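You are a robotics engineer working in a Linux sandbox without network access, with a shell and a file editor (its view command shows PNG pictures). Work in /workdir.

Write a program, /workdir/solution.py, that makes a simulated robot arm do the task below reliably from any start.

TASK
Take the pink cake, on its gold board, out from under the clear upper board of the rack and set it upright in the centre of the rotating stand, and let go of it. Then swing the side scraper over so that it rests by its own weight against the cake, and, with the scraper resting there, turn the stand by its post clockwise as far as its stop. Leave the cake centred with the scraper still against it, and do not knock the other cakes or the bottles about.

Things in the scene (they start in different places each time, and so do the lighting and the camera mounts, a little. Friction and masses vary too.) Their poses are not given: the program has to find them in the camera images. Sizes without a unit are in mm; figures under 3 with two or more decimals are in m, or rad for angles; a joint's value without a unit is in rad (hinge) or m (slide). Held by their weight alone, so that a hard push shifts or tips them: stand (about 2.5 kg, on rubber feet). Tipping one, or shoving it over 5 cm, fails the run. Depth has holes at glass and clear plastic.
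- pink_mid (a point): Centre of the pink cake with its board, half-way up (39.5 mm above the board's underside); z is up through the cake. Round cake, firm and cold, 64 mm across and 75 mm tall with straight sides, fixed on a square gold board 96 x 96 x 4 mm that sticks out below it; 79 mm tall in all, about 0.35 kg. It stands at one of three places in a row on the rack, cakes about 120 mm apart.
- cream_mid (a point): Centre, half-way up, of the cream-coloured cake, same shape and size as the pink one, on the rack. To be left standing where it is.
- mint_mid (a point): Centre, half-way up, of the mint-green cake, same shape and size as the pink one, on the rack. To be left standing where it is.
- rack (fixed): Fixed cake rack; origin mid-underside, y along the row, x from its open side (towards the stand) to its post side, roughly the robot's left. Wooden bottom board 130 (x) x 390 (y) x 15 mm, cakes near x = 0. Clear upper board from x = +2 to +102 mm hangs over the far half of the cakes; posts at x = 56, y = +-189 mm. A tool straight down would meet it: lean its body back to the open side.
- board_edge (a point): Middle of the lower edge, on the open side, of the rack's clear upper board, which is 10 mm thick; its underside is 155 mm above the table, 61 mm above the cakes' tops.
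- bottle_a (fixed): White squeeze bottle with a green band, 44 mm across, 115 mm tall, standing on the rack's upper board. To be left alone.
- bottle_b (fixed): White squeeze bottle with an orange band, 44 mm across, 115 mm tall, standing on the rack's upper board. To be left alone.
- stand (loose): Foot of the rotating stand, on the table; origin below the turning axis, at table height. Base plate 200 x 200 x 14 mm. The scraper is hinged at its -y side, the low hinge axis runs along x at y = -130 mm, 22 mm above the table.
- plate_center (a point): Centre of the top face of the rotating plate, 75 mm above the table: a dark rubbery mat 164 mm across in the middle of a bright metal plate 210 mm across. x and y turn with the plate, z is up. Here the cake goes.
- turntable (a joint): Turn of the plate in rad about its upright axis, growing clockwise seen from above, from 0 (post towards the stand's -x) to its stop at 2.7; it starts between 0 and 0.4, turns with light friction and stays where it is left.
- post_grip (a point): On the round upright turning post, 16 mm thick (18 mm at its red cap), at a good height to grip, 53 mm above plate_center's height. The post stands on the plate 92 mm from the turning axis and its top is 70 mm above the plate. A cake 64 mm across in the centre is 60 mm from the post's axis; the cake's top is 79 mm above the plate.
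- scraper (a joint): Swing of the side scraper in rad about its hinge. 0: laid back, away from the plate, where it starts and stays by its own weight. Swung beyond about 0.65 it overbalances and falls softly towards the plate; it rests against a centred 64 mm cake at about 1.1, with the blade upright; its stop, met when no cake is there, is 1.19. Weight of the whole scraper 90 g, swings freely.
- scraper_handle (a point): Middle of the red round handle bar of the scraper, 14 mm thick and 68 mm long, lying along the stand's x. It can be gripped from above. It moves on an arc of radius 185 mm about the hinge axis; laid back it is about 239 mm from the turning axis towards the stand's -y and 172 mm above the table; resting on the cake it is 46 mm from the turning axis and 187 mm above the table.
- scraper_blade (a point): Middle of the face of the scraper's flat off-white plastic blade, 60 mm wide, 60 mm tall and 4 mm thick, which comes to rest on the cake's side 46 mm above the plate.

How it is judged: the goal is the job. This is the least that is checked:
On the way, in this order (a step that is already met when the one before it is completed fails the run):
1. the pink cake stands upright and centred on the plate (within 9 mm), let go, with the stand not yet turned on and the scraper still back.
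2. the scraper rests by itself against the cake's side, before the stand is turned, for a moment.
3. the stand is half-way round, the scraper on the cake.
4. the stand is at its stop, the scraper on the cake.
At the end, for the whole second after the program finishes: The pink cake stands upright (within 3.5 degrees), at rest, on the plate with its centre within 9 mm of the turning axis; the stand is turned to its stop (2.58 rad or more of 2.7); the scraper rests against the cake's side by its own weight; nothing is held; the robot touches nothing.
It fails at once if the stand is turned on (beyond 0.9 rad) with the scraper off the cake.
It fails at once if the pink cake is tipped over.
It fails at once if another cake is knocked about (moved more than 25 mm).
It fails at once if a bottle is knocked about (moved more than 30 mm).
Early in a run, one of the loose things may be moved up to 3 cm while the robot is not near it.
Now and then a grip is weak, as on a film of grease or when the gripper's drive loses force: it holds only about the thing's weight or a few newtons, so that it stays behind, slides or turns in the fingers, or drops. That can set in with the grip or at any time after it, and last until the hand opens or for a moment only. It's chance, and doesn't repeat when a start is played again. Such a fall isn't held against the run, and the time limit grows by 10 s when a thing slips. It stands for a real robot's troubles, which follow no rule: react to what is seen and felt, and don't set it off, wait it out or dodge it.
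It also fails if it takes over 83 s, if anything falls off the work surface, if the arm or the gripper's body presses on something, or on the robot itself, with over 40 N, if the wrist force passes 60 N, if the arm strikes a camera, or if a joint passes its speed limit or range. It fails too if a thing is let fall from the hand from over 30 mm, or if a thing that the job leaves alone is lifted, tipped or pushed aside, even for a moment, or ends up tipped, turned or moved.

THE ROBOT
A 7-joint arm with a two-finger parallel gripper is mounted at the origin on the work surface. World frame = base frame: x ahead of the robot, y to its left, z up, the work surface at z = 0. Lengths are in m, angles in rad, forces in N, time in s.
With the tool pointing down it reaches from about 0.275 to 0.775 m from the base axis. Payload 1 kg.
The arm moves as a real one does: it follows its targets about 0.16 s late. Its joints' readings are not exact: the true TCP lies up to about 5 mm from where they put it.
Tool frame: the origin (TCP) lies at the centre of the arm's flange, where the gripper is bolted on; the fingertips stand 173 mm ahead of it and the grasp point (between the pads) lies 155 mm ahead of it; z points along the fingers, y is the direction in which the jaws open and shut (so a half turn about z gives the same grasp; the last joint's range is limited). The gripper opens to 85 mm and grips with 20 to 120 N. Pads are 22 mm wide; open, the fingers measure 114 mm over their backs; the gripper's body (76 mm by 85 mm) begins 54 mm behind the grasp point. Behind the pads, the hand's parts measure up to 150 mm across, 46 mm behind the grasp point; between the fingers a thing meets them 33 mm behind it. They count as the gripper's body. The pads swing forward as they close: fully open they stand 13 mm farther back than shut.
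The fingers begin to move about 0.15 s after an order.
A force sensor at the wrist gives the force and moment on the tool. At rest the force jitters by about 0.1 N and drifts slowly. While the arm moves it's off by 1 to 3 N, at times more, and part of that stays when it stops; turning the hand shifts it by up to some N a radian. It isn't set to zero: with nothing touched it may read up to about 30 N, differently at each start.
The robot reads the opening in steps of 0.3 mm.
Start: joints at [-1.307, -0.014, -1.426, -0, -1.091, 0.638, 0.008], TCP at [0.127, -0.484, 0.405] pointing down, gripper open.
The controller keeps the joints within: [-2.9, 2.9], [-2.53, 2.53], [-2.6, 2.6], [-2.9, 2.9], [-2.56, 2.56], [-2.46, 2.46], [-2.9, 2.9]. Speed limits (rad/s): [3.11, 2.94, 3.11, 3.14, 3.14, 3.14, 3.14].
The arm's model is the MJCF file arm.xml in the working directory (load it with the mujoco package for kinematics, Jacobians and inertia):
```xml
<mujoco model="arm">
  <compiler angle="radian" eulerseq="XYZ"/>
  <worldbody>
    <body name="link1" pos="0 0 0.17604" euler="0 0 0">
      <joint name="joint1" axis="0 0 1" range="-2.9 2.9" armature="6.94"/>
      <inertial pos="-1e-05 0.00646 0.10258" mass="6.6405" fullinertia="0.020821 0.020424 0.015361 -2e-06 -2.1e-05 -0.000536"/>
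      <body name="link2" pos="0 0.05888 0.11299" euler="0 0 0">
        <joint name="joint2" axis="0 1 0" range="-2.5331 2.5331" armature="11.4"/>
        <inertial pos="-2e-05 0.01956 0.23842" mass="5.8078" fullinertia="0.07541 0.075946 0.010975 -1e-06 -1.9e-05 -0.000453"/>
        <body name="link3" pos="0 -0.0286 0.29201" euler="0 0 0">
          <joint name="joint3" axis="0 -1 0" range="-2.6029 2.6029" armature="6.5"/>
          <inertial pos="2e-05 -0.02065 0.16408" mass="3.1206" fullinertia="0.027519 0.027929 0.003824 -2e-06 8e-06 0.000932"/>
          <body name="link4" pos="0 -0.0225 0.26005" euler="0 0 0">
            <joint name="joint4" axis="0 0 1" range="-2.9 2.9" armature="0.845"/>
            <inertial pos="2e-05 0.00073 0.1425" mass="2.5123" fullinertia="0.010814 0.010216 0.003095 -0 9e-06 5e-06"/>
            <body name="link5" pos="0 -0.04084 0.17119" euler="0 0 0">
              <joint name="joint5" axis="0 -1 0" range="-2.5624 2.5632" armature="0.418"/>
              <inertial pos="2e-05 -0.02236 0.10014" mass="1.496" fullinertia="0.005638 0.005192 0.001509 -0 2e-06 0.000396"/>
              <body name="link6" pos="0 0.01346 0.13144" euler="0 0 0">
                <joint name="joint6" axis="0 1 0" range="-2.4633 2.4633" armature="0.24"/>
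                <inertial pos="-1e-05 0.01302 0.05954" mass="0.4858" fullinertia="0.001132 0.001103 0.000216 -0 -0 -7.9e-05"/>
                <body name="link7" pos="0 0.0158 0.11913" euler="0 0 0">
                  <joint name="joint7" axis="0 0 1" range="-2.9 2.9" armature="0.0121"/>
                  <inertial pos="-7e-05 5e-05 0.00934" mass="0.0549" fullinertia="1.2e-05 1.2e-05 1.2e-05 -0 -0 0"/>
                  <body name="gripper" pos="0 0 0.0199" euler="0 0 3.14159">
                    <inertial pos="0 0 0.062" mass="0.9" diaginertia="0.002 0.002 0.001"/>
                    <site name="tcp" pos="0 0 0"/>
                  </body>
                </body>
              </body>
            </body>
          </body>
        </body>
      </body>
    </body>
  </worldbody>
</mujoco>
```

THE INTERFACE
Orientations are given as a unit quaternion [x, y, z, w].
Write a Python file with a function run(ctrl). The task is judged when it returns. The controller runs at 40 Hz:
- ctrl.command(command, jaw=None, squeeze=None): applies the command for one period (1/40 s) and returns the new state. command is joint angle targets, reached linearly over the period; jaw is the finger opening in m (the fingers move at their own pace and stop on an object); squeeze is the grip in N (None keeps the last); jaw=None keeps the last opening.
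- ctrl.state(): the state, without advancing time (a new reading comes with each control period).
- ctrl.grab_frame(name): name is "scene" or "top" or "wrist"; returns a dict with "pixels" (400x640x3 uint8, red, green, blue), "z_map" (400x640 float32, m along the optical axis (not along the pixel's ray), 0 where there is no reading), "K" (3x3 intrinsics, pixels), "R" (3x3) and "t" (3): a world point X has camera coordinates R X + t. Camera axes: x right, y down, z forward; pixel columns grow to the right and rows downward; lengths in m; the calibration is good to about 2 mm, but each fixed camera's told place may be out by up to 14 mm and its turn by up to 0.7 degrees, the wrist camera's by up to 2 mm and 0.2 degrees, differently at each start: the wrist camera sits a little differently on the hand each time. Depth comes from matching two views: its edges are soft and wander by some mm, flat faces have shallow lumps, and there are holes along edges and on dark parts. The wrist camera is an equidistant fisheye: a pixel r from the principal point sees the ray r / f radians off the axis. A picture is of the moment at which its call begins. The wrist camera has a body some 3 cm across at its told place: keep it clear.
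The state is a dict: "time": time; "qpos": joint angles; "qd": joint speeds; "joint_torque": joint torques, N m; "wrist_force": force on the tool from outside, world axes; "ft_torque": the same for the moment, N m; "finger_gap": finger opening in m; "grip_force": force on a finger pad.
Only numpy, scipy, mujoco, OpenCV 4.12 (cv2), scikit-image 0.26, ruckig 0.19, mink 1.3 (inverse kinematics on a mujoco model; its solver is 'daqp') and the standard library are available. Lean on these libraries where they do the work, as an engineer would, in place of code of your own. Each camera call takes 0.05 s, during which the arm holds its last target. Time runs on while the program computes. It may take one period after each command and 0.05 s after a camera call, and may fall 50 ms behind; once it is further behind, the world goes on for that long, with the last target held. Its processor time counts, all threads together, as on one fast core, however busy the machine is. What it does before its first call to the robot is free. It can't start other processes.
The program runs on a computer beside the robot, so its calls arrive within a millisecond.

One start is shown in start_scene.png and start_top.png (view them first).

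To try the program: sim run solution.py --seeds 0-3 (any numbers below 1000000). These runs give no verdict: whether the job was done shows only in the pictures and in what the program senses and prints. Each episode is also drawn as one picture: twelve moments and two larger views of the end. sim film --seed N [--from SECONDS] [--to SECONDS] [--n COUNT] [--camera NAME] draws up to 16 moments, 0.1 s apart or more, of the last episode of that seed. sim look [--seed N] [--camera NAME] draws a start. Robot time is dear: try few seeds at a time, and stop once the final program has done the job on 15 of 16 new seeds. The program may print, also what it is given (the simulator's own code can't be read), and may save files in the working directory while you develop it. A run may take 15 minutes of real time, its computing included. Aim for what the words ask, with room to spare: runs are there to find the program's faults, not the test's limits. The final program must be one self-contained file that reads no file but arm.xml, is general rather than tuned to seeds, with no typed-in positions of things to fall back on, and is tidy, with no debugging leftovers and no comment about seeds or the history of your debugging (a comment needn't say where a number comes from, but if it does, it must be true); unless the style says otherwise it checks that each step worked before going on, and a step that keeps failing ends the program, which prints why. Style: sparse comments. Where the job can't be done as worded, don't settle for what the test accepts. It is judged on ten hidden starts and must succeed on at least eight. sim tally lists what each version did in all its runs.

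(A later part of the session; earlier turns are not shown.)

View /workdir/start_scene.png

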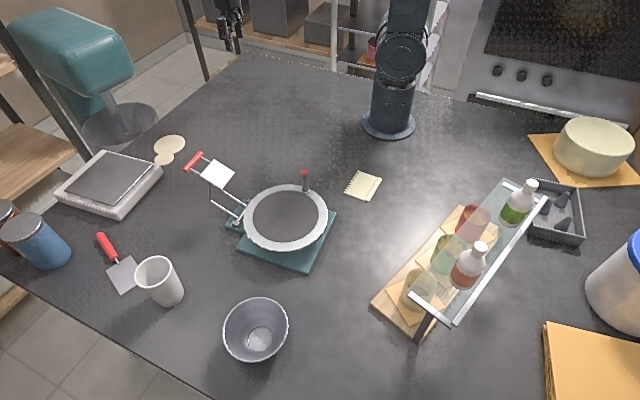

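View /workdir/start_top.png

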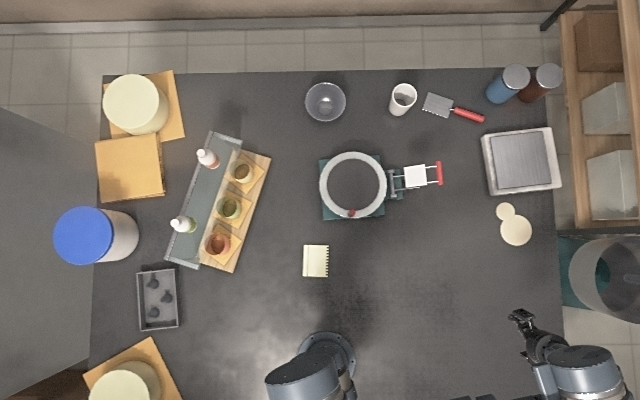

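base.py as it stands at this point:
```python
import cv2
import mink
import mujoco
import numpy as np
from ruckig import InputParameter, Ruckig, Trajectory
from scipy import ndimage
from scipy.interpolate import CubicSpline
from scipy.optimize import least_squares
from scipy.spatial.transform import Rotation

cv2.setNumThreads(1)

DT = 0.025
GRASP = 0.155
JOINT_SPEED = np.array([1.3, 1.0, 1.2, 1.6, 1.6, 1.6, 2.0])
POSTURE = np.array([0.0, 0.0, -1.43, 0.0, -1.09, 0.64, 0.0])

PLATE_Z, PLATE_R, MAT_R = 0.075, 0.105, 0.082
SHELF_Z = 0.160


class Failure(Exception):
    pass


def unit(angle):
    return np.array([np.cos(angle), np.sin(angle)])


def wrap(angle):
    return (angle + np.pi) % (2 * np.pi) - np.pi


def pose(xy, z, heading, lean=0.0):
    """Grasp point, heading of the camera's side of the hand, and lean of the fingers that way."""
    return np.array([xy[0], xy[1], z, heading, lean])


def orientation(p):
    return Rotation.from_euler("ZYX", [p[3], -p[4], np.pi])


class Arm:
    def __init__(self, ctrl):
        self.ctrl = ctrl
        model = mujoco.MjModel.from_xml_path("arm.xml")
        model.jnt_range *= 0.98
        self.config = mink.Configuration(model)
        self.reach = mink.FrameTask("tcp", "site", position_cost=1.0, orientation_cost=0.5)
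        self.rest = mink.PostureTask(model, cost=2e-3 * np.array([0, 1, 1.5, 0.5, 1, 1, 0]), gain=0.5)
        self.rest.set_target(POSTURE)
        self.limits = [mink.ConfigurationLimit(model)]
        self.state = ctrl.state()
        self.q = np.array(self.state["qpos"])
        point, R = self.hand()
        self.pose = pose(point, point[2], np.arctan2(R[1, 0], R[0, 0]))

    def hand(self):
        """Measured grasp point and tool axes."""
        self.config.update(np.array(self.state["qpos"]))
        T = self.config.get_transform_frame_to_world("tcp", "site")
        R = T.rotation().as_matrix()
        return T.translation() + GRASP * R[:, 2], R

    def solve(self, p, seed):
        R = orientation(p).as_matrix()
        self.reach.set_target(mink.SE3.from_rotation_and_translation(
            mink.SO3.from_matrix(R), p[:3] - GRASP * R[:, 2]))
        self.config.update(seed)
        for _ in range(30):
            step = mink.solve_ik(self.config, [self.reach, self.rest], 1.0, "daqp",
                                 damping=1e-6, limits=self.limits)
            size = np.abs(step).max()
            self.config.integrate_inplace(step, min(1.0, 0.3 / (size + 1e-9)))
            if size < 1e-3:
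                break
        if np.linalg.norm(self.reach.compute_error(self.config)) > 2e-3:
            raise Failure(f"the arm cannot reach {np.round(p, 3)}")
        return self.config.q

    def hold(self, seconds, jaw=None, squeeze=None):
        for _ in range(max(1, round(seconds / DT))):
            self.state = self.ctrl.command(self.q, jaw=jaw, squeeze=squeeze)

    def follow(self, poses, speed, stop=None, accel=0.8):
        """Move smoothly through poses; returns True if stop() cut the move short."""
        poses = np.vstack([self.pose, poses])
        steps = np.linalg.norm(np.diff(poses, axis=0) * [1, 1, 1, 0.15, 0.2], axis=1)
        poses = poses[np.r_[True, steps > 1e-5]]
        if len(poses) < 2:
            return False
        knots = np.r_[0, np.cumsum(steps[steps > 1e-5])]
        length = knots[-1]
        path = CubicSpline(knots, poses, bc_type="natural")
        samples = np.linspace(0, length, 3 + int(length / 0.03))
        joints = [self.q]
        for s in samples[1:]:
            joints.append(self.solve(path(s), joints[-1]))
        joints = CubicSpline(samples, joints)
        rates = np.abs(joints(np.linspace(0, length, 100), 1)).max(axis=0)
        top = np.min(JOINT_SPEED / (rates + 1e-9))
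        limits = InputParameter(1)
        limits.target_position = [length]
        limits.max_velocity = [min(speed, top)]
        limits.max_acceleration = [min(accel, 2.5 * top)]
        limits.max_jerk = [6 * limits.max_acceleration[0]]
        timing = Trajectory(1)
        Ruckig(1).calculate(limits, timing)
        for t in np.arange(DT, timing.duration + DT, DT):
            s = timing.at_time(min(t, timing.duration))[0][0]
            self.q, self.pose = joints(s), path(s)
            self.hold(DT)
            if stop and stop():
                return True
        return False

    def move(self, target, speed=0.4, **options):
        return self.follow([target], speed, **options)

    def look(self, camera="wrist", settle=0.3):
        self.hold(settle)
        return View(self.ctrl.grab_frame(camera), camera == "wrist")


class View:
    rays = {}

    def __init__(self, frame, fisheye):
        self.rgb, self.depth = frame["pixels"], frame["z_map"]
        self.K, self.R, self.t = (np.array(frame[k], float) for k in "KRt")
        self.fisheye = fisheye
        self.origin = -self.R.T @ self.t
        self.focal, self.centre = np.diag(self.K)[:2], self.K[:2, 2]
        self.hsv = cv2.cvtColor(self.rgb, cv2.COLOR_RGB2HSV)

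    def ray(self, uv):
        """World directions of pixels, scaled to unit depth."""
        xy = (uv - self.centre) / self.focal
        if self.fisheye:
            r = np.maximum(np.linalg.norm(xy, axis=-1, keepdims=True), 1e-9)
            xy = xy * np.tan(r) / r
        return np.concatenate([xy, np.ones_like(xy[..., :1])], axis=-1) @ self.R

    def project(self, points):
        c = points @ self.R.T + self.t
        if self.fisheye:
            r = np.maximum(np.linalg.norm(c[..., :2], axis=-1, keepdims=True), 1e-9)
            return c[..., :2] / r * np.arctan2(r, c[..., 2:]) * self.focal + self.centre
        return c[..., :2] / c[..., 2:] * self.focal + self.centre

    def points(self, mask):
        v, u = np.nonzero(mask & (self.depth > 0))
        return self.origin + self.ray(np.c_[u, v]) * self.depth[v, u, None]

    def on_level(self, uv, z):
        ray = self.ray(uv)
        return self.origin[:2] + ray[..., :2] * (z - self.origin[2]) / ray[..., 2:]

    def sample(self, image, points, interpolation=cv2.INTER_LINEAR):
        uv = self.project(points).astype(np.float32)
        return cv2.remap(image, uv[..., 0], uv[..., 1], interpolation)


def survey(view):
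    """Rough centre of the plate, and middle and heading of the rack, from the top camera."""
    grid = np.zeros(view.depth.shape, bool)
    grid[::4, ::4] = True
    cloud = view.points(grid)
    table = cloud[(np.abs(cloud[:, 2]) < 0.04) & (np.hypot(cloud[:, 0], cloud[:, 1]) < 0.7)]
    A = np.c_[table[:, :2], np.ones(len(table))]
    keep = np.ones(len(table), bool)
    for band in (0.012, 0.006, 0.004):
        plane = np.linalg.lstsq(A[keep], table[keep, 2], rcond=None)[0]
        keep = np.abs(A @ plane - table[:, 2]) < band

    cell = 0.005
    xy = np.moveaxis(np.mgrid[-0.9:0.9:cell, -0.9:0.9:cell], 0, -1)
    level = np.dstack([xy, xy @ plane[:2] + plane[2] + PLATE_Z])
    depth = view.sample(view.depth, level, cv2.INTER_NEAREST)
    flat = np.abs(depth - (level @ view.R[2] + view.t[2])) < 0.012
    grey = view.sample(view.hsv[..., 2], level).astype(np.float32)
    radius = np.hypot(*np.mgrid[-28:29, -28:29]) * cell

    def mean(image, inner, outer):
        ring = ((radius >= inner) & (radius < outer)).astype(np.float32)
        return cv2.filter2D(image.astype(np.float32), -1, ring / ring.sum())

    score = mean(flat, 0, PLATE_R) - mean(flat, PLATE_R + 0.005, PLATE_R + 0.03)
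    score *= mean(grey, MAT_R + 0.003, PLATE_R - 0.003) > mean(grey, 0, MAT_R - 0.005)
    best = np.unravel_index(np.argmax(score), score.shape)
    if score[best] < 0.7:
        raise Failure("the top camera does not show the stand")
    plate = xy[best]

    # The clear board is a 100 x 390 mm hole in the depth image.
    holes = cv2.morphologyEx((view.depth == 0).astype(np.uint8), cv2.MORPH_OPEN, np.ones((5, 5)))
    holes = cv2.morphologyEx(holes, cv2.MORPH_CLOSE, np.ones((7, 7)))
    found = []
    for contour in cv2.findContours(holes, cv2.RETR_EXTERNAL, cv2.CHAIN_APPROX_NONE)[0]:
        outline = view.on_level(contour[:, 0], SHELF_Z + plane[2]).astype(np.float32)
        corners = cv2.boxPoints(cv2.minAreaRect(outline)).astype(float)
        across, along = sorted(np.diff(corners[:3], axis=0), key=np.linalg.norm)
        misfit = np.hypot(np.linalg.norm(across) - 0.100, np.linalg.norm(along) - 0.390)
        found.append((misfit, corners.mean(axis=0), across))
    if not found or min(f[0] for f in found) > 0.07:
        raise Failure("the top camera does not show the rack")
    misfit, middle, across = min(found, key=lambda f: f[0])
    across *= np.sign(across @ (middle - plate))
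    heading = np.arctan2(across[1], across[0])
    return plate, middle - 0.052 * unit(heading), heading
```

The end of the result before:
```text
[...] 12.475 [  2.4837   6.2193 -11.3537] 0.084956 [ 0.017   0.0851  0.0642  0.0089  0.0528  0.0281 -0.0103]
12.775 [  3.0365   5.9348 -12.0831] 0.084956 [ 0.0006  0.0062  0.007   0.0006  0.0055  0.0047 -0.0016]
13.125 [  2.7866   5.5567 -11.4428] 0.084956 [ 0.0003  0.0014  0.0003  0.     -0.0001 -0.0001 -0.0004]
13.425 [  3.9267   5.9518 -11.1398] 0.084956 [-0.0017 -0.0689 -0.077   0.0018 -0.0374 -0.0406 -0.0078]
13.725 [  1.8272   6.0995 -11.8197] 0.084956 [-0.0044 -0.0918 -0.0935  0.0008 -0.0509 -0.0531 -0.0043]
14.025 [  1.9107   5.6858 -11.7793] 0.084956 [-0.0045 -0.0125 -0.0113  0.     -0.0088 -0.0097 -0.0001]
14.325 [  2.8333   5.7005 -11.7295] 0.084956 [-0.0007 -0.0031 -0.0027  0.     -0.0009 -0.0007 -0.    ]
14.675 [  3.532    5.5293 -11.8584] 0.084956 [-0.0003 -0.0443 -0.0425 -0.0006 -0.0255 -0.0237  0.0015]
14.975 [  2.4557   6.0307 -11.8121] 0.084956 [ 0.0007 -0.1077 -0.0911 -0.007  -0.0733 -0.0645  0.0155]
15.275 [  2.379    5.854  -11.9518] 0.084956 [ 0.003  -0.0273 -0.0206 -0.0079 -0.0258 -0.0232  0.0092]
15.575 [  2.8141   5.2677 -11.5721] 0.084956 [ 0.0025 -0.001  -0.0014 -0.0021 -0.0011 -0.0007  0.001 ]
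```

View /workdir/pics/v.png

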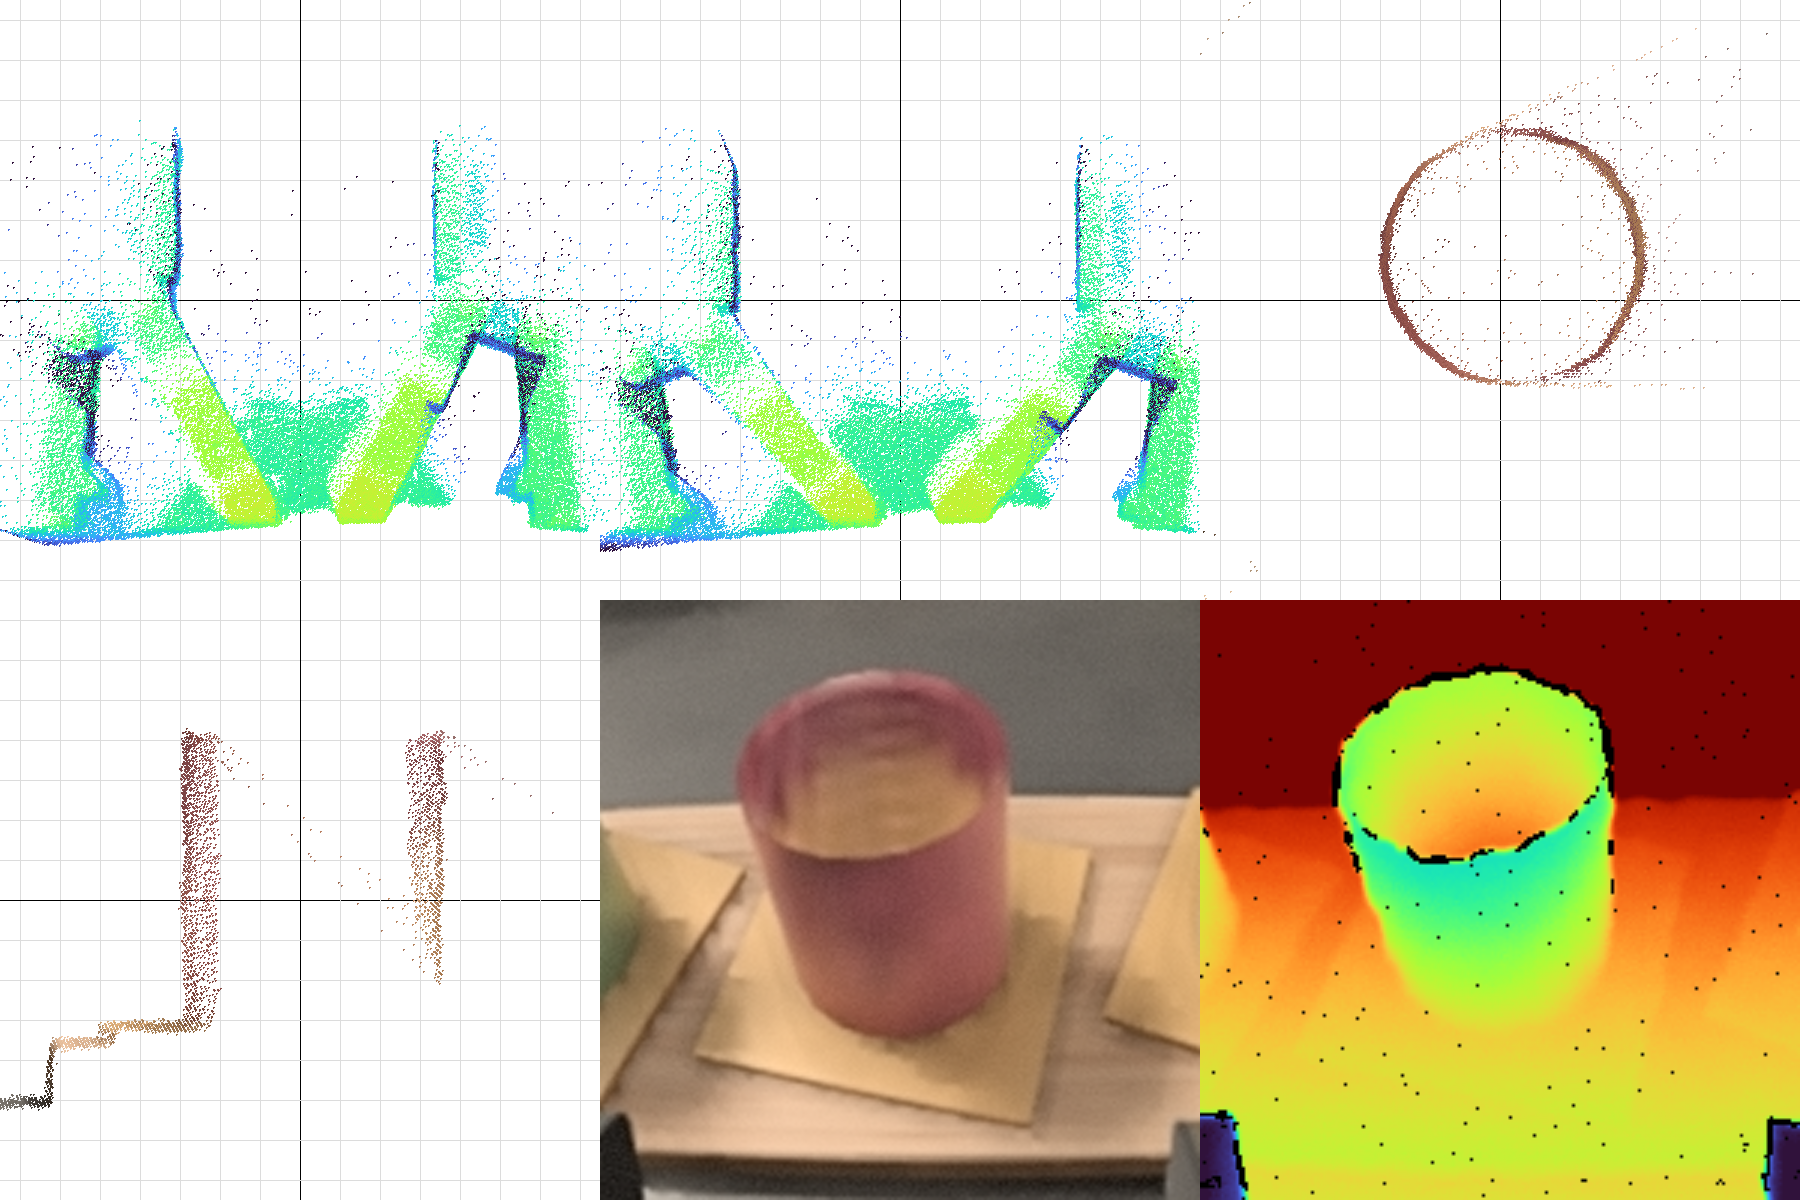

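```bash
cd /workdir; python - <<'E'
s=open('base.py').read()
head=s[:s.index('def survey')]
head=head.replace('''PLATE_Z, PLATE_R, MAT_R = 0.075, 0.105, 0.082
SHELF_Z = 0.160
''','''CAKE_R, CAKE_H, GRIP_DEPTH = 0.032, 0.079, 0.020
SHELF_X, SHELF_Z, RACK_FRONT = 0.002, 0.155, -0.065
PLATE_Z, PLATE_R, MAT_R = 0.075, 0.105, 0.082
POST_R, POST_TOP, POST_GRIP, TURN_STOP = 0.092, 0.070, 0.053, 2.7
HINGE_Y, HINGE_Z, HANDLE_R = -0.130, 0.022 - PLATE_Z, 0.185
HANDLE_BACK = np.arctan2(-0.109, 0.150)
SWING_REST = 1.1

OPEN, SQUEEZE = 0.085, 60.0
CENTRED = 0.004
''').replace('import cv2\n','"""Put the pink cake on the stand, rest the scraper against it and turn the stand to its stop."""\nfrom dataclasses import dataclass\n\nimport cv2\n',1).replace('from scipy import ndimage\n','').replace('Rotation\n\ncv2','Rotation\nfrom scipy.stats import theilslopes\n\ncv2').replace('    rays = {}\n\n','')
head=head.replace('''def orientation(p):
    return Rotation.from_euler("ZYX", [p[3], -p[4], np.pi])
''','''def orientation(p):
    return Rotation.from_euler("ZYX", [p[3], -p[4], np.pi]).as_matrix()


def shifted(p, offset):
    return p + np.r_[offset, 0, 0]


def backed(p, distance):
    return shifted(p, -distance * orientation(p)[:, 2])
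''').replace('orientation(p).as_matrix()','orientation(p)')
head=head.replace('''    def look(self''','''    def feel(self, limit, direction=None):
        """A stop condition: the wrist force has changed by limit, optionally along direction."""
        zero = np.array(self.state["wrist_force"])

        def touched():
            force = self.state["wrist_force"] - zero
            return (np.linalg.norm(force) if direction is None else force @ direction) > limit
        return touched

    def yield_back(self):
        """Withdraw the part of the motion that the lagging arm has not made yet."""
        self.q = np.array(self.state["qpos"])
        self.pose = np.r_[self.hand()[0], self.pose[3:]]
        self.hold(0.2)

    def look(self''')
head=head.replace('''    def on_level(''','''    def reddish(self, saturation):
        hue = self.hsv[..., 0]
        return ((hue > 160) | (hue < 7)) & (self.hsv[..., 1] > saturation) & (self.hsv[..., 2] > 35)

    def on_level(''')
open('head.py','w').write(head)
E
cat > body.py <<'E'
@dataclass
class Cake:
    centre: np.ndarray
    top: float
    tilt: float


@dataclass
class Rack:
    origin: np.ndarray
    heading: float

    def local(self, xy):
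        return (xy - self.origin) @ np.c_[unit(self.heading), unit(self.heading + np.pi / 2)]


@dataclass
class Stand:
    centre: np.ndarray
    z: float
    yaw: float = 0.0

    def handle(self, swing):
        angle = HANDLE_BACK + swing
        y = HINGE_Y + HANDLE_R * np.sin(angle)
        return np.r_[self.centre + y * unit(self.yaw + np.pi / 2),
                     self.z + HINGE_Z + HANDLE_R * np.cos(angle)]

    def post(self, turn):
        return self.centre - POST_R * unit(self.yaw - turn)


def ring_sum(image, inner, outer, cell):
    """Sum of image over a ring around each cell, as a share of the ring's area."""
    n = int(outer / cell) + 1
    radius = np.hypot(*np.mgrid[-n:n + 1, -n:n + 1]) * cell
    ring = ((radius >= inner) & (radius < outer)).astype(np.float32)
    return cv2.filter2D(image.astype(np.float32), -1, ring / ring.sum(), borderType=cv2.BORDER_CONSTANT)


def survey(view):
    """Rough stand and rack from the top camera."""
    cloud = view.points(view.depth > 0, 4)
    table = cloud[(np.abs(cloud[:, 2]) < 0.04) & (np.hypot(cloud[:, 0], cloud[:, 1]) < 0.7)]
    A = np.c_[table[:, :2], np.ones(len(table))]
    keep = np.ones(len(table), bool)
    for band in (0.012, 0.006, 0.004):
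        plane = np.linalg.lstsq(A[keep], table[keep, 2], rcond=None)[0]
        keep = np.abs(A @ plane - table[:, 2]) < band

    cell = 0.005
    xy = np.moveaxis(np.mgrid[-0.9:0.9:cell, -0.9:0.9:cell], 0, -1)
    grey, flat = view.surface(np.dstack([xy, xy @ plane[:2] + plane[2] + PLATE_Z]), 0.012)
    score = ring_sum(flat, 0, PLATE_R, cell) - ring_sum(flat, PLATE_R + 0.005, PLATE_R + 0.03, cell)
    score *= ring_sum(grey, MAT_R + 0.003, PLATE_R - 0.003, cell) > 1.1 * ring_sum(grey, 0, MAT_R, cell)
    best = np.unravel_index(np.argmax(score), score.shape)
    if score[best] < 0.7:
        raise Failure("the top camera does not show the stand")
    stand = Stand(xy[best], PLATE_Z)

    # The clear board is a 100 x 390 mm hole in the depth image.
    holes = cv2.morphologyEx((view.depth == 0).astype(np.uint8), cv2.MORPH_OPEN, np.ones((5, 5)))
    holes = cv2.morphologyEx(holes, cv2.MORPH_CLOSE, np.ones((7, 7)))
    found = []
    for contour in cv2.findContours(holes, cv2.RETR_EXTERNAL, cv2.CHAIN_APPROX_NONE)[0]:
        outline = view.on_level(contour[:, 0], SHELF_Z + plane[2]).astype(np.float32)
        corners = cv2.boxPoints(cv2.minAreaRect(outline)).astype(float)
        across, along = sorted(np.diff(corners[:3], axis=0), key=np.linalg.norm)
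        misfit = np.hypot(np.linalg.norm(across) - 0.100, np.linalg.norm(along) - 0.390)
        if misfit < 0.07:
            found.append((misfit, corners.mean(axis=0), across))
    if not found:
        raise Failure("the top camera does not show the rack")
    _, middle, across = min(found, key=lambda f: f[0])
    across *= np.sign(across @ (middle - stand.centre))
    heading = np.arctan2(across[1], across[0])
    return stand, Rack(middle - (SHELF_X + 0.05) * unit(heading), heading)


def refine_rack(view, rack):
    """Correct the rack's pose from the front edge of its wooden board."""
    cloud = view.points(view.hsv[..., 1] > 40, 2)
    x, y = rack.local(cloud[:, :2]).T
    board = (np.abs(cloud[:, 2] - 0.016) < 0.008) & (np.abs(x - RACK_FRONT) < 0.045)
    strips = [(s, x[board & (np.abs(y - s) < 0.015)]) for s in np.linspace(-0.15, 0.15, 11)]
    edge = np.array([(s, np.percentile(xs, 2)) for s, xs in strips if len(xs) > 20])
    if len(edge) < 5:
        raise Failure("the wrist camera does not show the rack's board")
    slope, front = theilslopes(edge[:, 1], edge[:, 0], method="joint")[:2]
    return Rack(rack.origin + (front - RACK_FRONT) * unit(rack.heading), rack.heading - np.arctan(slope))


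def find_cake(view):
    """Fit a cylinder to the pink cake's side; None if no standing cake is seen."""
    pink = view.points(view.reddish(60), 2)
    pink = pink[(pink[:, 2] > 0.01) & (pink[:, 2] < 0.25) & (np.linalg.norm(pink - view.origin, axis=1) < 0.6)]
    if len(pink) < 60:
        return None
    cell, span = 0.003, 0.6
    corner = view.origin[:2] - span
    voxels = np.unique(((pink - np.r_[corner, 0]) / cell).astype(int), axis=0)
    counts = np.zeros((int(2 * span / cell) + 1,) * 2)
    np.add.at(counts, (voxels[:, 0], voxels[:, 1]), 1)
    votes = ring_sum(counts, CAKE_R - 0.003, CAKE_R + 0.003, cell)
    centre = corner + cell * (np.array(np.unravel_index(np.argmax(votes), votes.shape)) + 0.5)
    side = pink[np.abs(np.linalg.norm(pink[:, :2] - centre, axis=1) - CAKE_R) < 0.008]
    if len(side) < 60:
        return None
    low, high = np.percentile(side[:, 2], [2, 98])
    if high - low < 0.035:
        return None
    middle = high - CAKE_H / 2

    def misfit(p, points):
        axis = np.r_[p[2:], 1.0] / np.linalg.norm(np.r_[p[2:], 1.0])
        return np.linalg.norm(np.cross(points - np.r_[p[:2], middle], axis), axis=1) - CAKE_R

    fit = np.r_[centre, 0, 0]
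    cloud = view.points(view.hsv[..., 1] > 60, 2)
    cloud = cloud[(cloud[:, 2] > high - 0.06) & (cloud[:, 2] < high + 0.01)
                  & (np.linalg.norm(cloud[:, :2] - centre, axis=1) < 0.05)]
    for band in (0.004, 0.003):
        fit = least_squares(misfit, fit, args=(side[::1 + len(side) // 800],), loss="cauchy",
                            f_scale=0.001, x_scale=[1, 1, 30, 30], max_nfev=15).x
        side = cloud[np.abs(misfit(fit, cloud)) < band]
        if len(side) < 60:
            return None
    rise = side[:, 2] + (side[:, :2] - fit[:2]) @ fit[2:]
    return Cake(fit[:2], np.percentile(rise, 99) + 0.003, np.arctan(np.linalg.norm(fit[2:])))


def find_plate(view, stand):
    """The stand, re-measured from the edge between the dark mat and the bright plate."""
    cloud = view.points(view.hsv[..., 1] < 70, 3)
    near = (np.linalg.norm(cloud[:, :2] - stand.centre, axis=1) < PLATE_R) & (np.abs(cloud[:, 2] - PLATE_Z) < 0.012)
    if near.sum() < 100:
        return None
    z = np.median(cloud[near, 2])

    cell = 0.003
    xy = stand.centre + np.moveaxis(np.mgrid[-0.18:0.18:cell, -0.18:0.18:cell], 0, -1)
    grey, flat = view.surface(np.dstack([xy, np.full(xy.shape[:2], z)]), 0.005)
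    bright = grey > cv2.threshold(grey[flat], 0, 255, cv2.THRESH_OTSU)[0]
    score = (ring_sum(flat & bright, MAT_R, PLATE_R, cell) * (PLATE_R ** 2 - MAT_R ** 2)
             + ring_sum(flat & ~bright, 0, MAT_R, cell) * MAT_R ** 2)
    centre = xy[np.unravel_index(np.argmax(score), score.shape)]

    spokes = unit(np.linspace(0, 2 * np.pi, 180, endpoint=False)).T
    for reach in (0.012, 0.005):
        radii = MAT_R + np.arange(-reach, reach, 0.0005)
        xy = centre + spokes[:, None] * radii[:, None]
        grey, flat = view.surface(np.dstack([xy, np.full(xy.shape[:2], z)]), 0.005)
        slope = gaussian_filter1d(np.log(grey + 10.0), 2, axis=1, order=1)
        seen = (flat.mean(axis=1) > 0.85) & (slope.max(axis=1) > 0.02)
        if seen.sum() < 15:
            return None
        edge = xy[seen, slope[seen].argmax(axis=1)]
        fit = least_squares(lambda c: np.linalg.norm(edge - c, axis=1) - MAT_R, centre,
                            loss="cauchy", f_scale=0.0007)
        centre = fit.x
    if np.median(np.abs(fit.fun)) > 0.0015:
        return None
    return Stand(centre, z, stand.yaw)


def find_red(view, stand, heights, radii, level):
    """Middle of the red part found within these ranges about the plate, taken to lie at level."""
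    cloud = view.points(view.reddish(90))
    height, radius = cloud[:, 2] - stand.z, np.linalg.norm(cloud[:, :2] - stand.centre, axis=1)
    part = cloud[(height > heights[0]) & (height < heights[1]) & (radius > radii[0]) & (radius < radii[1])]
    if len(part) < 15:
        return None
    part = part[np.linalg.norm(part - np.median(part, axis=0), axis=1) < 0.05]
    xy = view.on_level(view.project(part), level).astype(np.float32)
    return np.array(cv2.minAreaRect(xy)[0]) if len(xy) else None


def find_laid_back_handle(view, stand):
    return find_red(view, stand, (0.075, 0.12), (0.20, 0.28), stand.handle(0)[2])


def find_turn(view, stand):
    cap = find_red(view, stand, (0.05, 0.085), (0.075, 0.11), stand.z + POST_TOP - 0.002)
    if cap is None:
        raise Failure("the turning post is not seen")
    x, y = stand.centre - cap
    return wrap(stand.yaw - np.arctan2(y, x) - TURN_STOP / 2) + TURN_STOP / 2


def scraper_rests(view, stand, cake):
    """The handle lies where the blade's contact with the cake puts it."""
    handle = find_red(view, stand, (0.097, 0.13), (0.0, 0.09), stand.handle(SWING_REST)[2])
    if handle is None:
        return False
    gap = (cake.centre - handle) @ unit(stand.yaw + np.pi / 2)
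    print("DBG rest gap", gap)
    return abs(gap - 0.046) < 0.007


class Job:
    def __init__(self, ctrl):
        self.arm = Arm(ctrl)
        self.stand, self.rack = survey(self.arm.look("top", 0))

    def run(self):
        self.inspect_stand()
        cake = self.set_cake(self.inspect_rack())
        self.rest_scraper(cake)
        self.turn_stand(cake)

    def view_stand(self, x, y, heading):
        """Look down on the stand from a place given in its own axes."""
        stand = self.stand
        xy = stand.centre + x * unit(stand.yaw) + y * unit(stand.yaw + np.pi / 2)
        self.arm.move(pose(xy, 0.28, heading))
        for _ in range(3):
            view = self.arm.look()
            found = find_plate(view, stand)
            if found:
                self.stand = found
                return view
        raise Failure("the wrist camera does not show the plate")

    def inspect_stand(self):
        """Measure the stand and its yaw; returns the view and the handle, None unless laid back."""
        view = self.view_stand(-0.08, -0.07, self.stand.yaw)
        handle = find_laid_back_handle(view, self.stand)
        if handle is None:
            raise Failure("the scraper's handle is not seen laid back")
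        x, y = self.stand.centre - handle
        self.stand.yaw = np.arctan2(-x, y)
        print("DBG stand", self.stand, np.hypot(x, y), find_turn(view, self.stand))
        return view

    def inspect_rack(self):
        rack = self.rack
        self.arm.move(pose(rack.origin - 0.16 * unit(rack.heading), 0.20, rack.heading, 0.8))
        view = self.arm.look()
        self.rack = refine_rack(view, rack)
        print("DBG rack", rack, self.rack)
        return find_cake(view) or self.search()

    def search(self):
        """Find the cake from where the hand is, or else from above the rack's front and the stand."""
        arm, heading = self.arm, self.rack.heading
        cake = find_cake(arm.look())
        for share in (0.5, 0.9, 1.2):
            if cake:
                break
            arm.move(np.r_[arm.pose[:2], 0.28, arm.pose[3:]])
            xy = self.rack.origin + share * (self.stand.centre - self.rack.origin)
            arm.move(pose(xy, 0.28, heading, 0.4))
            cake = find_cake(arm.look())
        if not cake:
            raise Failure("the pink cake is not seen standing anywhere")
        return cake

    def on_plate(self, cake):
        return (np.linalg.norm(cake.centre - self.stand.centre) < PLATE_R
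                and abs(cake.top - CAKE_H - self.stand.z) < 0.012)

    def grasp_pose(self, cake):
        """Lean back just enough for the hand and its camera to clear the upper board."""
        z = cake.top - GRIP_DEPTH
        away = cake.centre - self.stand.centre
        if self.on_plate(cake):
            return pose(cake.centre, z, self.stand.yaw + np.pi / 2, 0.4)
        if np.linalg.norm(away) < 0.22:
            return pose(cake.centre, z, np.clip(np.arctan2(away[1], away[0]), 0.0, 2.2), 0.2)
        ahead, above = SHELF_X - self.rack.local(cake.centre)[0], SHELF_Z - z
        for lean in np.arange(0.3, 1.2, 0.05):
            sin, cos = np.sin(lean), np.cos(lean)
            if ahead * cos + above * sin > 0.064 and ahead + 0.124 * sin - 0.066 * cos > 0.025:
                break
        return pose(cake.centre, z, self.rack.heading, lean)

    def let_go(self):
        self.arm.hold(0.5, jaw=OPEN)
        self.arm.move(backed(self.arm.pose, 0.10), 0.25)

    def dropped(self):
        return self.arm.state["finger_gap"] < 2 * CAKE_R - 0.012

    def pick(self, cake):
        """Close the hand on the cake; False if that did not work."""
        arm = self.arm
        for _ in range(3):
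            if cake.tilt > 0.3:
                raise Failure("the pink cake is not standing upright")
            above = backed(self.grasp_pose(cake), 0.10)
            if np.linalg.norm(above[:2] - arm.pose[:2]) > 0.06 and arm.pose[2] < 0.19:
                arm.move(np.r_[arm.pose[:2], 0.22, arm.pose[3:]])
            arm.move(above)
            expected, cake = cake, self.search()
            if np.linalg.norm(cake.centre - expected.centre) < 0.012:
                break
        grasp = self.grasp_pose(cake)
        print("DBG pick", cake, self.rack.local(cake.centre), grasp)
        if arm.follow([backed(grasp, 0.05), grasp], 0.12, arm.feel(12)):
            arm.yield_back()
            print("the hand met something on its way to the cake")
            return False
        arm.hold(0.15)
        arm.hold(0.6, jaw=0.0, squeeze=SQUEEZE)
        print("DBG grip", arm.state["finger_gap"], arm.state["grip_force"])
        return abs(arm.state["finger_gap"] - 2 * CAKE_R) < 0.008

    def held(self, view):
        """The cake if it still sits in the fingers as it was gripped."""
        cake = None if self.dropped() else find_cake(view)
        if cake is None:
            return None
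        point = self.arm.hand()[0]
        sag = point[2] + GRIP_DEPTH - cake.top
        print("DBG held", round(self.arm.state["time"], 1), cake.centre - point[:2], sag, cake.tilt, self.arm.state["grip_force"])
        if sag > 0.006 or cake.tilt > 0.1 or np.linalg.norm(cake.centre - point[:2]) > 0.012:
            return None
        return cake

    def lower(self, height):
        """Lower the cake, whose board is about height above its support, until it stands."""
        arm = self.arm
        touched = arm.feel(5, np.array([0, 0, 1.0]))
        if not arm.move(shifted(arm.pose, [0, 0, min(0.005 - height, 0)]), 0.05, stop=touched):
            arm.move(shifted(arm.pose, [0, 0, -0.011]), 0.012, stop=touched)
        print("DBG lowered", touched(), arm.hand()[0])
        arm.yield_back()

    def put_down(self, floor):
        """Stand a slipping cake on what is under it, so that it can be gripped anew."""
        print("the cake slipped in the fingers")
        cake = None if self.dropped() else find_cake(self.arm.look(settle=0))
        if cake:
            self.lower(cake.top - CAKE_H - floor)

    def carry(self, cake):
        """Take the gripped cake to the middle of the plate and stand it there."""
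        arm, stand = self.arm, self.stand
        floor = cake.top - CAKE_H
        from_plate = self.on_plate(cake)
        arm.move(shifted(arm.pose, [0, 0, 0.013]), 0.1)
        view = arm.look(settle=0.2)
        cake = self.held(view)
        if cake is None:
            return self.put_down(floor)

        if not from_plate:
            start, lean = arm.pose, arm.pose[4]
            heading, z = stand.yaw + np.pi / 2, stand.z + 0.025 + CAKE_H - GRIP_DEPTH
            # Come in on the side away from the post, leaving room in case the stand was moved.
            side = unit(heading - 0.45)
            hover = pose(stand.centre + 0.02 * unit(stand.yaw), z, heading, lean)
            gate = pose(stand.centre + 0.19 * side, z, heading, lean)
            inside = self.rack.local(cake.centre)[0] + 0.115
            if inside > 0:
                out = shifted(start, np.r_[-inside * unit(self.rack.heading), 0])
                arm.move(out, 0.25, stop=self.dropped)
            else:
                arm.move(np.r_[start[:2], z, start[3:]], 0.25, stop=self.dropped)
            if self.dropped() or arm.follow([gate, hover], 0.3, self.dropped):
                return print("the cake fell from the fingers")
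            view = arm.look()
            cake = find_cake(view)
            self.held(view)
            if cake is None or self.dropped():
                return print("the cake fell from the fingers")

        found = find_plate(view, stand)
        print("DBG hover plate", found, stand)
        self.stand = stand = found or stand
        height = cake.top - CAKE_H - stand.z
        sink = max(height - 0.012, 0.0)
        arm.move(shifted(arm.pose, np.r_[stand.centre - cake.centre, -sink]), 0.1, stop=arm.feel(10))
        arm.hold(0.15)
        self.lower(height - sink)

    def set_cake(self, cake):
        for _ in range(5):
            if self.pick(cake):
                self.carry(self.cake_at_hand(cake))
            self.let_go()
            view = self.arm.look()
            cake = find_cake(view) or self.search()
            if self.on_plate(cake):
                self.stand = find_plate(view, self.stand) or self.stand
                error = np.linalg.norm(cake.centre - self.stand.centre)
                print(f"cake stands {error * 1000:.1f} mm from the plate's centre", "DBG", cake, self.stand)
                if error < CENTRED and cake.tilt < 0.06:
                    return cake
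        raise Failure("the cake could not be set in the centre of the plate")

    def cake_at_hand(self, cake):
        return Cake(self.arm.pose[:2], self.arm.pose[2] + GRIP_DEPTH, 0.0)

    def rest_scraper(self, cake):
        """Guide the handle over between loosely closed fingers, so that its hinge is not loaded."""
        arm = self.arm
        for _ in range(3):
            self.inspect_stand()
            stand, across = self.stand, unit(self.stand.yaw + np.pi / 2)

            def at(swing):
                return np.r_[stand.handle(swing) + [0, 0, 0.002], stand.yaw, 0.0]

            arm.move(shifted(at(0), [0, 0, 0.07]))
            handle = find_laid_back_handle(arm.look(), stand)
            if handle is None:
                continue
            offset = np.r_[across * ((handle - stand.handle(0)[:2]) @ across), 0]
            print("DBG handle offset", offset)
            arm.hold(0.5, jaw=0.030, squeeze=20.0)
            if arm.move(shifted(at(0), offset), 0.1, stop=arm.feel(6)):
                arm.yield_back()
                print("the hand met something on its way to the handle")
            else:
                arm.hold(0.15)
                arm.hold(0.35, jaw=0.019)
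                arc = [shifted(at(s), offset * (1 - s / SWING_REST)) for s in np.linspace(0, SWING_REST - 0.04, 12)]
                if arm.follow(arc[1:], 0.10, arm.feel(10), accel=0.2):
                    arm.yield_back()
                arm.hold(0.25)
                arm.hold(0.5, jaw=0.040)
            arm.move(shifted(arm.pose, [0, 0, 0.06]), 0.2)
            arm.hold(0, jaw=OPEN)
            view = self.view_stand(-0.12, 0.0, stand.yaw)
            if scraper_rests(view, self.stand, cake):
                return
        raise Failure("the scraper does not rest against the cake")

    def turn_stand(self, cake):
        """Lead the post round between loosely closed fingers until the stop is felt."""
        arm = self.arm
        turn = find_turn(arm.look(settle=0), self.stand)
        for _ in range(3):
            stand = self.stand

            def at(angle):
                # The hand turns a little less than the plate, to spare its last joint's range.
                return pose(stand.post(angle), stand.z + POST_GRIP, stand.yaw - 0.9 * angle, 0.2)

            arm.hold(0, jaw=0.045, squeeze=20.0)
            arm.move(shifted(at(turn), [0, 0, 0.08]))
            arm.hold(0.2)
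            if arm.move(at(turn), 0.1, stop=arm.feel(6)):
                arm.yield_back()
                print("the hand met something on its way to the post")
            else:
                arm.hold(0.15)
                arm.hold(0.4, jaw=0.023)
                near = max(TURN_STOP - 0.06, turn)
                blocked = arm.follow([at(a) for a in np.linspace(turn, near, 20)[1:]], 0.11, arm.feel(12), accel=0.15)
                if not blocked:
                    arm.hold(0.3)
                    stopped = arm.feel(3, unit3(stand.yaw - TURN_STOP + np.pi / 2))
                    print("DBG stop", arm.follow([at(a) for a in np.linspace(near, TURN_STOP + 0.12, 5)[1:]], 0.016, stopped), (stand.yaw - arm.pose[3]) / .9)
                arm.yield_back()
                arm.hold(0.4, jaw=0.045)
            arm.move(shifted(arm.pose, [0, 0, 0.11]), 0.2)
            arm.hold(0, jaw=OPEN)
            view = self.view_stand(0.11, 0.05, stand.yaw - 2.4)
            turn = find_turn(view, self.stand)
            cake = find_cake(view) or cake
            error = np.linalg.norm(cake.centre - self.stand.centre)
            print(f"stand turned to {turn:.2f} rad, cake {error * 1000:.1f} mm from its centre")
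            if not scraper_rests(view, self.stand, cake):
                raise Failure("the scraper has come off the cake")
            if turn > TURN_STOP - 0.06:
                return
        raise Failure("the stand could not be turned to its stop")


def unit3(a):
    return np.r_[unit(a), 0]


def run(ctrl):
    try:
        Job(ctrl).run()
        print("done")
    except Failure as failure:
        print("stopped:", failure)
E
python - <<'E'
h=open('head.py').read()
h=h.replace('''    def points(self, mask):
        v, u = np.nonzero(mask & (self.depth > 0))
''','''    def points(self, mask, stride=1):
        v, u = stride * np.array(np.nonzero((mask & (self.depth > 0))[::stride, ::stride]))
''')
i=h.index('    def sample(')
h=h[:i]+'''    def surface(self, grid, tolerance):
        """Brightness at a grid of world points, and where the depth agrees that they are seen."""
        uv = self.project(grid).astype(np.float32)
        grey = cv2.remap(cv2.cvtColor(self.rgb, cv2.COLOR_RGB2GRAY), uv, None, cv2.INTER_LINEAR)
        depth = cv2.remap(self.depth, uv, None, cv2.INTER_NEAREST)
        return grey, np.abs(depth - (grid @ self.R[2] + self.t[2])) < tolerance


'''
h=h.replace('from scipy.optimize','from scipy.ndimage import gaussian_filter1d\nfrom scipy.optimize')
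open('work.py','w').write(h+open('body.py').read())
E
cat > t3.py <<'E'
from work import *
import pickle,time
np.set_printoptions(precision=4,suppress=True,linewidth=150)
for k in ('a0','a1'):
    F,L=pickle.load(open(f'data/{k}.pkl','rb'))
    V=[View(f[2],f[0]=='wrist') for f in F]
    s,r=survey(V[0]);print(s,r)
    for i in (1,2,3):
        t=time.time();p=find_plate(V[i],s);print(i,p,time.time()-t)
    s=find_plate(V[1],s);h=find_laid_back_handle(V[1],s);print(h-s.centre,np.linalg.norm(h-s.centre),find_turn(V[1],s))
    print(refine_rack(V[4],r),refine_rack(V[10],r))
    for i in range(1,12):
        t=time.time();print(i,find_cake(V[i]),time.time()-t)
E
python t3.py
```

```text
Stand(centre=array([ 0.55 , -0.085]), z=0.075, yaw=0.0) Rack(origin=array([0.5172, 0.2856]), heading=np.float64(1.1926470700048402))
1 Stand(centre=array([ 0.5323, -0.0865]), z=np.float64(0.07410260424494702), yaw=0.0) 0.013115644454956055
2 Stand(centre=array([ 0.5383, -0.1042]), z=np.float64(0.07402867603560331), yaw=0.0) 0.01192164421081543
3 Stand(centre=array([ 0.5397, -0.1041]), z=np.float64(0.07465066597676055), yaw=0.0) 0.011926889419555664
[ 0.0118 -0.24  ] 0.24027634563872824 0.1746932152184082
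Rack(origin=array([0.5164, 0.2836]), heading=np.float64(1.2036321971134052)) Rack(origin=array([0.5163, 0.2833]), heading=np.float64(1.2068294425060044))
1 Cake(centre=array([0.5021, 0.2915]), top=np.float64(0.09510011533564637), tilt=np.float64(0.06014831734046203)) 0.0175325870513916
2 Cake(centre=array([0.5008, 0.2908]), top=np.float64(0.09357914276521384), tilt=np.float64(0.02004273370743949)) 0.015645503997802734
3 Cake(centre=array([0.5009, 0.291 ]), top=np.float64(0.09469951368157419), tilt=np.float64(0.013355496804477472)) 0.016438007354736328
4 Cake(centre=array([0.5025, 0.29  ]), top=np.float64(0.09196684124736841), tilt=np.float64(0.013057540353796021)) 0.017142534255981445
5 Cake(centre=array([0.5023, 0.2898]), top=np.float64(0.09184455095272984), tilt=np.float64(0.01302216330675181)) 0.015096187591552734
6 Cake(centre=array([0.5024, 0.29  ]), top=np.float64(0.09208920714230913), tilt=np.float64(0.008381317486595737)) 0.01697516441345215
7 Cake(centre=array([0.5024, 0.2898]), top=np.float64(0.09206965055439648), tilt=np.float64(0.005860221415945133)) 0.016112089157104492
8 Cake(centre=array([0.5023, 0.2898]), top=np.float64(0.09203216602701317), tilt=np.float64(0.013373849225615263)) 0.014319181442260742
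9 Cake(centre=array([0.5025, 0.2885]), top=np.float64(0.09533540729097928), tilt=np.float64(0.016006616112426406)) 0.018310070037841797
10 Cake(centre=array([0.5033, 0.2889]), top=np.float64(0.09415885914852837), tilt=np.float64(0.005178905740333442)) 0.016342878341674805
11 Cake(centre=array([0.5039, 0.2891]), top=np.float64(0.09289831905964722), tilt=np.float64(0.01651838420498949)) 0.018060684204101562
Stand(centre=array([ 0.535, -0.125]), z=0.075, yaw=0.0) Rack(origin=array([0.4916, 0.3354]), heading=np.float64(1.437855405702029))
1 Stand(centre=array([ 0.5403, -0.1426]), z=np.float64(0.07532943286362129), yaw=0.0) 0.011919021606445312
2 Stand(centre=array([ 0.5652, -0.1547]), z=np.float64(0.07585577573992869), yaw=0.0) 0.011621713638305664
3 Stand(centre=array([ 0.5666, -0.1542]), z=np.float64(0.07608533023995481), yaw=0.0) 0.012079477310180664
[ 0.0326 -0.2365] 0.23875764550770076 0.058562476218769755
Rack(origin=array([0.4899, 0.3227]), heading=np.float64(1.4377865109145778)) Rack(origin=array([0.4898, 0.3222]), heading=np.float64(1.4370981269893688))
1 None 0.0075588226318359375
2 None 0.0070264339447021484
3 Cake(centre=array([0.6161, 0.3054]), top=np.float64(0.09710268042045266), tilt=np.float64(0.04898381983212081)) 0.01564645767211914
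4 Cake(centre=array([0.6164, 0.3037]), top=np.float64(0.09345594241690652), tilt=np.float64(0.005423635073109672)) 0.017067909240722656
5 Cake(centre=array([0.6165, 0.3035]), top=np.float64(0.09307440157738611), tilt=np.float64(0.004957670426216773)) 0.015404939651489258
6 Cake(centre=array([0.6164, 0.3037]), top=np.float64(0.09346901756938515), tilt=np.float64(0.008823311619825183)) 0.016097068786621094
7 Cake(centre=array([0.6161, 0.3038]), top=np.float64(0.09330679278041652), tilt=np.float64(0.015603732440127555)) 0.015579938888549805
8 Cake(centre=array([0.6164, 0.3039]), top=np.float64(0.09309930607916708), tilt=np.float64(0.003827721536039648)) 0.015974998474121094
9 Cake(centre=array([0.6169, 0.3029]), top=np.float64(0.09550890008463982), tilt=np.float64(0.009236978413645555)) 0.01815199851989746
10 Cake(centre=array([0.6171, 0.3034]), top=np.float64(0.09464551294193772), tilt=np.float64(0.0017836585547307523)) 0.01651453971862793
11 Cake(centre=array([0.6173, 0.3042]), top=np.float64(0.09372045251567976), tilt=np.float64(0.007541749427740816)) 0.017270803451538086
```

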